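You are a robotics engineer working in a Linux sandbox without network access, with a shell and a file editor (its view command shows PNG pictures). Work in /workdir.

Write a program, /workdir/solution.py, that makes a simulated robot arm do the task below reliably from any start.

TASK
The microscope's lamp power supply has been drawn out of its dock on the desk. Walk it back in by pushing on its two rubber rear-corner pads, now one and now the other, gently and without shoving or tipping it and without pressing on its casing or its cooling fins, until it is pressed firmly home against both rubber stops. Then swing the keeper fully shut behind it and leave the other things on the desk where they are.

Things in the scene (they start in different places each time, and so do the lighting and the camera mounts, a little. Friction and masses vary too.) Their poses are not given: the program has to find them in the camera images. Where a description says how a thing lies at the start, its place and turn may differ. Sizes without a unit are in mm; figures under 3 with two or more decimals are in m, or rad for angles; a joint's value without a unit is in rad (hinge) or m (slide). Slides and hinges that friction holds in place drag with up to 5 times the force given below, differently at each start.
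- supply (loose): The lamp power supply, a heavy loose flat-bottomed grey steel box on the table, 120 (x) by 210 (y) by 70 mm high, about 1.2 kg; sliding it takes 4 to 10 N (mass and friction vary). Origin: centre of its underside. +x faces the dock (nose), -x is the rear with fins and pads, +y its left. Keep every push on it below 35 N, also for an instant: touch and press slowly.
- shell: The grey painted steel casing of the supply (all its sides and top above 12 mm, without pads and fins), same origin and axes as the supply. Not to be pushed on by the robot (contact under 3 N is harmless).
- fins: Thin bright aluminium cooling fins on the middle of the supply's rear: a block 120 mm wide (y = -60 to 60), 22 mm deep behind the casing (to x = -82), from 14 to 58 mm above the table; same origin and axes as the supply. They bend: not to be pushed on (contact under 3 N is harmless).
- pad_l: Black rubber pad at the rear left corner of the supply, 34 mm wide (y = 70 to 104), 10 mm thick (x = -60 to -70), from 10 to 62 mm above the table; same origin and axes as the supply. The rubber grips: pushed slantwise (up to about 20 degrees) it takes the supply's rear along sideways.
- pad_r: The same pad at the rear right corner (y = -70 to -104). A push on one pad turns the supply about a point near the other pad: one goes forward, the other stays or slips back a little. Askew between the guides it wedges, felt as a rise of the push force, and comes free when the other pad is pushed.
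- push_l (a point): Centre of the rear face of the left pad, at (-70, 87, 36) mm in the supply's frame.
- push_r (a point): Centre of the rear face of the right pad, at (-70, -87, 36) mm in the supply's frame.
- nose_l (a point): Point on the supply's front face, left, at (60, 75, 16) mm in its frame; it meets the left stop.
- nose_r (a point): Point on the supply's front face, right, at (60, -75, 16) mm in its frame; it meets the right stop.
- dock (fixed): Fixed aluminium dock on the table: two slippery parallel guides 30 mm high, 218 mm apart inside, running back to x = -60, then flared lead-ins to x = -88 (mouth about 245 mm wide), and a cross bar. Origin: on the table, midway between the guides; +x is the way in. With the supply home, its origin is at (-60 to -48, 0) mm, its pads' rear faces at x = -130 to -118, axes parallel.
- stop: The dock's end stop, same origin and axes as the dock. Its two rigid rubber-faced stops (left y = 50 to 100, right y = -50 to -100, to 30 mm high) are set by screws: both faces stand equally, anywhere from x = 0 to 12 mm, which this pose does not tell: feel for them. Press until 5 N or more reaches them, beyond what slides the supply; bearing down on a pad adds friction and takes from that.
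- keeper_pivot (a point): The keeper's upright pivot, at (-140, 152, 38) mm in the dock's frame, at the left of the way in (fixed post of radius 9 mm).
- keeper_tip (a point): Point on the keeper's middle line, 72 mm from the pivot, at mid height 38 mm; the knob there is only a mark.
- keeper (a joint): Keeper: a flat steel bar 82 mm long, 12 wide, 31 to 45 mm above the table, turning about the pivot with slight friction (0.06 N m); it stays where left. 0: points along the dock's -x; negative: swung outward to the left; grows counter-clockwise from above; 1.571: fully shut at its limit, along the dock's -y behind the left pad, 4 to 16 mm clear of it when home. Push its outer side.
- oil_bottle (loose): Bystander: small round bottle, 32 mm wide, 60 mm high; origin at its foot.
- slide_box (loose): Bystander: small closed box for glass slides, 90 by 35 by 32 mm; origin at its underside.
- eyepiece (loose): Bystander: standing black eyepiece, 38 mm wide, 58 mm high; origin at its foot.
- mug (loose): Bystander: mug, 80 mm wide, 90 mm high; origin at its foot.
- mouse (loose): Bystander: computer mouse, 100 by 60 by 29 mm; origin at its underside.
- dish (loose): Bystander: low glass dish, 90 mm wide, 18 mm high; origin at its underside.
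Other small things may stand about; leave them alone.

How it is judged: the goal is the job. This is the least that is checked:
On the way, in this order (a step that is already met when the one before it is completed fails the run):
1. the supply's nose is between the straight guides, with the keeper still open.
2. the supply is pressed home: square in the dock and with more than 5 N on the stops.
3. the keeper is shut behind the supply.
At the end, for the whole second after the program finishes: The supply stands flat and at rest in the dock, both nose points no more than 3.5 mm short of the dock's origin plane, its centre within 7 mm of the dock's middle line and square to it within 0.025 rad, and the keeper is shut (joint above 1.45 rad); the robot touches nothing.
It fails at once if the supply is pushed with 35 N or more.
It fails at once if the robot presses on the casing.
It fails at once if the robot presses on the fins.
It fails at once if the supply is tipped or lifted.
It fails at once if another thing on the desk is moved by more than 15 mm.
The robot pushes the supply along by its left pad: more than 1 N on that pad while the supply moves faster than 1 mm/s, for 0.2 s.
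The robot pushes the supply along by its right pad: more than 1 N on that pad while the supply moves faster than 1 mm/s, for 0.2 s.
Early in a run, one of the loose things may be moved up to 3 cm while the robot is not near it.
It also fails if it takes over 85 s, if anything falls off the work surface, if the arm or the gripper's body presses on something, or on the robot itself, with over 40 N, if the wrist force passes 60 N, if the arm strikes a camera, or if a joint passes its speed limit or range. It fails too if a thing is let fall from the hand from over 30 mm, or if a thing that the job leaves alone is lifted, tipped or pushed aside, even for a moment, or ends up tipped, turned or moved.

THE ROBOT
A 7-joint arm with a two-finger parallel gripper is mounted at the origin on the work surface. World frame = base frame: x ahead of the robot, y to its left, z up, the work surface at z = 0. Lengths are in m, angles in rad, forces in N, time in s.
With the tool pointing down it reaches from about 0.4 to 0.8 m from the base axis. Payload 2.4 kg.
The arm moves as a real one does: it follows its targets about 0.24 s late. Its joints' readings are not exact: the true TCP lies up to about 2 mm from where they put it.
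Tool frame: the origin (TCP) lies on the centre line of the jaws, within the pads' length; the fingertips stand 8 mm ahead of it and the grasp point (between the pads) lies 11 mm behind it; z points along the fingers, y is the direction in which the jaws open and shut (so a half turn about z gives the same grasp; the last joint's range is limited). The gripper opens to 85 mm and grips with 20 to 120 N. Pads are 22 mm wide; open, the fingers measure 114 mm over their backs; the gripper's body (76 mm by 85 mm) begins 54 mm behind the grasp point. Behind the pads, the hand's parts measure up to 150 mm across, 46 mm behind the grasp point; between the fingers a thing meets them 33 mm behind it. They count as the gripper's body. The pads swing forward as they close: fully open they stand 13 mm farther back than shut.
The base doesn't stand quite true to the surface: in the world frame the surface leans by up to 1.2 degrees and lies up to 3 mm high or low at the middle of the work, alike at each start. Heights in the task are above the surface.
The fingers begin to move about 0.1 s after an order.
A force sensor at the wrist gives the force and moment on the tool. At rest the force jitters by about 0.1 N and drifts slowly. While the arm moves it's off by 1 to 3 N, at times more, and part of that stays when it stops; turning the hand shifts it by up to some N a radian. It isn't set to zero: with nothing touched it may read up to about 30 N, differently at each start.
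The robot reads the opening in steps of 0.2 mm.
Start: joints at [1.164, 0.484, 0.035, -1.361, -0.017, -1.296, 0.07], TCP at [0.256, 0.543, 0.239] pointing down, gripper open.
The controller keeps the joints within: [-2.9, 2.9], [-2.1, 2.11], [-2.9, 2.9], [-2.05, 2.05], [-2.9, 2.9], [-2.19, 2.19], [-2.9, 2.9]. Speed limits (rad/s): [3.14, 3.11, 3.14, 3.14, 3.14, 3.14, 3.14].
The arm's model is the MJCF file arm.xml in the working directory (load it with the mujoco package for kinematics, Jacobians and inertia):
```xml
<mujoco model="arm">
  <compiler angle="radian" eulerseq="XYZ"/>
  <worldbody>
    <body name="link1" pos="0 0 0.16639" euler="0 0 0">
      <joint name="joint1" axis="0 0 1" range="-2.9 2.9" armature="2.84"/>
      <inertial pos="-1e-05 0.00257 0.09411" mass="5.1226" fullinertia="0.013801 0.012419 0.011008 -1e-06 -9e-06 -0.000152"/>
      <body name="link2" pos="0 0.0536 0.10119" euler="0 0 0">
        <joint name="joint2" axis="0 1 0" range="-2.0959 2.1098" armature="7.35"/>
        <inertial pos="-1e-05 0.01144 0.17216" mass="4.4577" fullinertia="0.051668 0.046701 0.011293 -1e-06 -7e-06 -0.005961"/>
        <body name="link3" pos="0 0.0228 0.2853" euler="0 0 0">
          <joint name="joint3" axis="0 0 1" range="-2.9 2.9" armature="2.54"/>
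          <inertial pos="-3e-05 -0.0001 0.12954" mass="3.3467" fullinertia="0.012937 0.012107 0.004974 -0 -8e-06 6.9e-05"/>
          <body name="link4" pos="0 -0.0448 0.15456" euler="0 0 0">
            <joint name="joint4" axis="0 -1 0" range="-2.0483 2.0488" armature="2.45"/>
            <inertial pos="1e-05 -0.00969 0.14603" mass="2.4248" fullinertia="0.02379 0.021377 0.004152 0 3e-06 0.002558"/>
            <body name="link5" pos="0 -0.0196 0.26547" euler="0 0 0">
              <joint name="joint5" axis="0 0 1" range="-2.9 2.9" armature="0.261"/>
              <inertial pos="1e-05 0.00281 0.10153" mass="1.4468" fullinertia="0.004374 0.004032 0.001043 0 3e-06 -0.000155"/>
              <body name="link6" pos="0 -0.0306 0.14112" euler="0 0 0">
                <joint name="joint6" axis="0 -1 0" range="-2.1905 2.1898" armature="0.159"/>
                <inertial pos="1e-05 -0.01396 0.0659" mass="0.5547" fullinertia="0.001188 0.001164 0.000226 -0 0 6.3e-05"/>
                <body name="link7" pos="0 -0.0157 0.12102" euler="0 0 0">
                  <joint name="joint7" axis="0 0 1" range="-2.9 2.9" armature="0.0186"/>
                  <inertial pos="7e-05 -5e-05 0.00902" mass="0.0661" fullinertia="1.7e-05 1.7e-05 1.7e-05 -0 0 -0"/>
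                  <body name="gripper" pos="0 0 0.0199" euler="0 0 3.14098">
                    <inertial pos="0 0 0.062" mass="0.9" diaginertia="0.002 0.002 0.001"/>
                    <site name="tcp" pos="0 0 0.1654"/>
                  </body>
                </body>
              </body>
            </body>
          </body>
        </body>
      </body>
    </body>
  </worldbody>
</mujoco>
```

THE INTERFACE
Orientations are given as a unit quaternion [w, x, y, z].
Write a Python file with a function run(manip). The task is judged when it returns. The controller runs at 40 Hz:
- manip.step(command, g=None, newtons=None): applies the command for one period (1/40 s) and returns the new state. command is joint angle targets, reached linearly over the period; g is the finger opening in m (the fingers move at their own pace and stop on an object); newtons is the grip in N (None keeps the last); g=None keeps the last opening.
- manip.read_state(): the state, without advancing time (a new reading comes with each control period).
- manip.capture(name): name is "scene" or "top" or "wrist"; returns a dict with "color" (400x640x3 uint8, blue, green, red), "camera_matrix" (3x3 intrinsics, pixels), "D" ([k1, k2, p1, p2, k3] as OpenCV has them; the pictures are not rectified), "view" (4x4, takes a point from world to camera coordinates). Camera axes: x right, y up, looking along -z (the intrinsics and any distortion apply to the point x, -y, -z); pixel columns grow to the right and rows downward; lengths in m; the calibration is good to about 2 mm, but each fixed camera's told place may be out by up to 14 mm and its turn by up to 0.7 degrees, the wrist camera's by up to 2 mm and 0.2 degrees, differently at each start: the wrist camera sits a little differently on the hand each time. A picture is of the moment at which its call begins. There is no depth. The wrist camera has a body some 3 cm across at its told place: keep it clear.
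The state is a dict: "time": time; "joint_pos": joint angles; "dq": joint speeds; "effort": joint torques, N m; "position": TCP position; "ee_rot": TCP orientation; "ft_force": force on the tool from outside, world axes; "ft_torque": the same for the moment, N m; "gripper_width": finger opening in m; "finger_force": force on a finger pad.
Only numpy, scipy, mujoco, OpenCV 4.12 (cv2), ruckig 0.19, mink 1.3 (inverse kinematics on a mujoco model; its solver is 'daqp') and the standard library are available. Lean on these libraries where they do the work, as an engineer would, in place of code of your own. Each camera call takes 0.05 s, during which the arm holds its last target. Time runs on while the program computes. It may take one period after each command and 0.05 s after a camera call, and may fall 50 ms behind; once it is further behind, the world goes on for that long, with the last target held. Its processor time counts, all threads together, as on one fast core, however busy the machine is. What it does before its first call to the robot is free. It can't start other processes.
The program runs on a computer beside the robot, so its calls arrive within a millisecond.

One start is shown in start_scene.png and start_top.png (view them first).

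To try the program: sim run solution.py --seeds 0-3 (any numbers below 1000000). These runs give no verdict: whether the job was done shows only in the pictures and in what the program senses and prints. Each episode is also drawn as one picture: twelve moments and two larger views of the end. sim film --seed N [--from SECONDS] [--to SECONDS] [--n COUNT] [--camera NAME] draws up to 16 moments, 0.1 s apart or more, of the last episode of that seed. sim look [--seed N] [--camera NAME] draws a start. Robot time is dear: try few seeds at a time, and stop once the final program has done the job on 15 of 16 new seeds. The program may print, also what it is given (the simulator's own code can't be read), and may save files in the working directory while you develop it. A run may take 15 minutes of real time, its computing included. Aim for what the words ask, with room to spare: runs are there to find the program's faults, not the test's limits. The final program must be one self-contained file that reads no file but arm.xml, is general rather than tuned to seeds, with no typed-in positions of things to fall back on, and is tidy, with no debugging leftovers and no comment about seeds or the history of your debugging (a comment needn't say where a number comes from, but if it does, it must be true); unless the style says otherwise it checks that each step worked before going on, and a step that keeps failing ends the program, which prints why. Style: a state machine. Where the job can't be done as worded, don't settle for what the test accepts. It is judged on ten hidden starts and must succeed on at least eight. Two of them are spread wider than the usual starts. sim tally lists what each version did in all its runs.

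View /workdir/start_scene.png

View /workdir/start_top.png

```bash
cd /workdir; ls -la; cat arm.xml | head -5; sim --help; sim run --help; sim look --help; sim film --help; nproc; python -V
```

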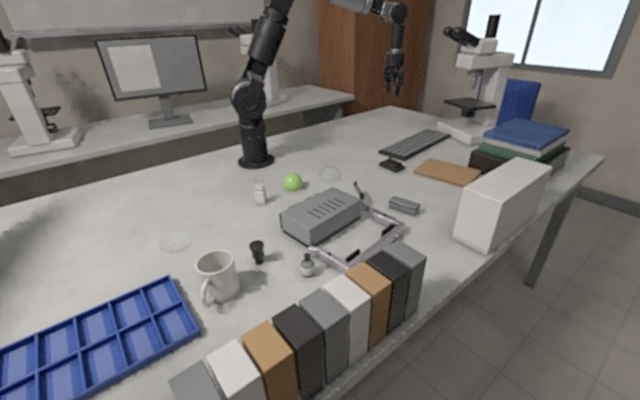

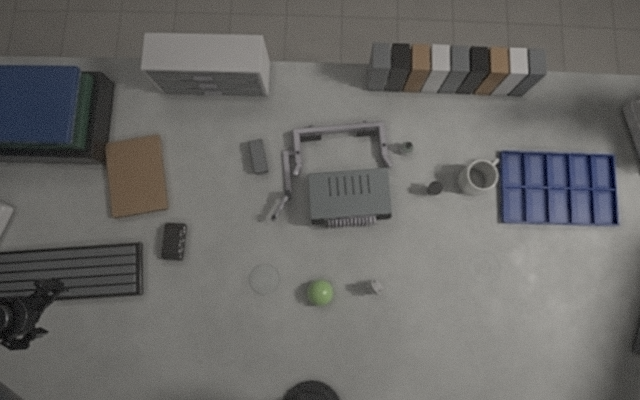

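```text
total 700
drwxr-xr-x  3 agent agent   4096 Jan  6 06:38 .
drwxr-xr-x 23 root  root    4096 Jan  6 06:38 ..
-rw-r--r--  1 agent agent   2407 Jan  1  1970 arm.xml
drwxr-xr-x  2 agent agent   4096 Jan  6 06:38 pics
-rw-r--r--  1 agent agent 347021 Jan  1  1970 start_scene.png
-rw-r--r--  1 agent agent 348841 Jan  1  1970 start_top.png
<mujoco model="arm">
  <compiler angle="radian" eulerseq="XYZ"/>
  <worldbody>
    <body name="link1" pos="0 0 0.16639" euler="0 0 0">
      <joint name="joint1" axis="0 0 1" range="-2.9 2.9" armature="2.84"/>
usage: sim [-h] {run,look,film,tally} ...

positional arguments:
  {run,look,film,tally}

options:
  -h, --help            show this help message and exit
usage: sim run [-h] [--seeds SEEDS] [--film] program

positional arguments:
  program

options:
  -h, --help     show this help message and exit
  --seeds SEEDS
  --film
usage: sim look [-h] [--seed SEED] [--camera CAMERA]

options:
  -h, --help       show this help message and exit
  --seed SEED
  --camera CAMERA
usage: sim film [-h] [--seed SEED] [--from START] [--to STOP] [--n N]
                [--camera CAMERA]

options:
  -h, --help       show this help message and exit
  --seed SEED
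  --from START
  --to STOP
  --n N
  --camera CAMERA
4
Python 3.13.15
```

```bash
cd /workdir; for s in 0 1 2 3 4 5; do sim look --seed $s --camera top; done; sim look --seed 0 --camera wrist; sim look --seed 0; ls pics; sim tally
```

```text
picture: /workdir/pics/look_1.png
picture: /workdir/pics/look_2.png
picture: /workdir/pics/look_3.png
picture: /workdir/pics/look_4.png
picture: /workdir/pics/look_5.png
picture: /workdir/pics/look_6.png
picture: /workdir/pics/look_7.png
picture: /workdir/pics/look_8.png
look_1.png
look_2.png
look_3.png
look_4.png
look_5.png
look_6.png
look_7.png
look_8.png
no runs yet
```

```bash
cd /workdir; python -c "
import cv2,numpy as np
im=[cv2.imread(f'pics/look_{i}.png') for i in range(1,9)]
print([i.shape for i in im])
cv2.imwrite('m.png',np.vstack([np.hstack(im[i:i+2]) for i in range(0,8,2)]))"
```

View /workdir/m.png

```text
[(400, 640, 3), (400, 640, 3), (400, 640, 3), (400, 640, 3), (400, 640, 3), (400, 640, 3), (400, 640, 3), (400, 640, 3)]
```

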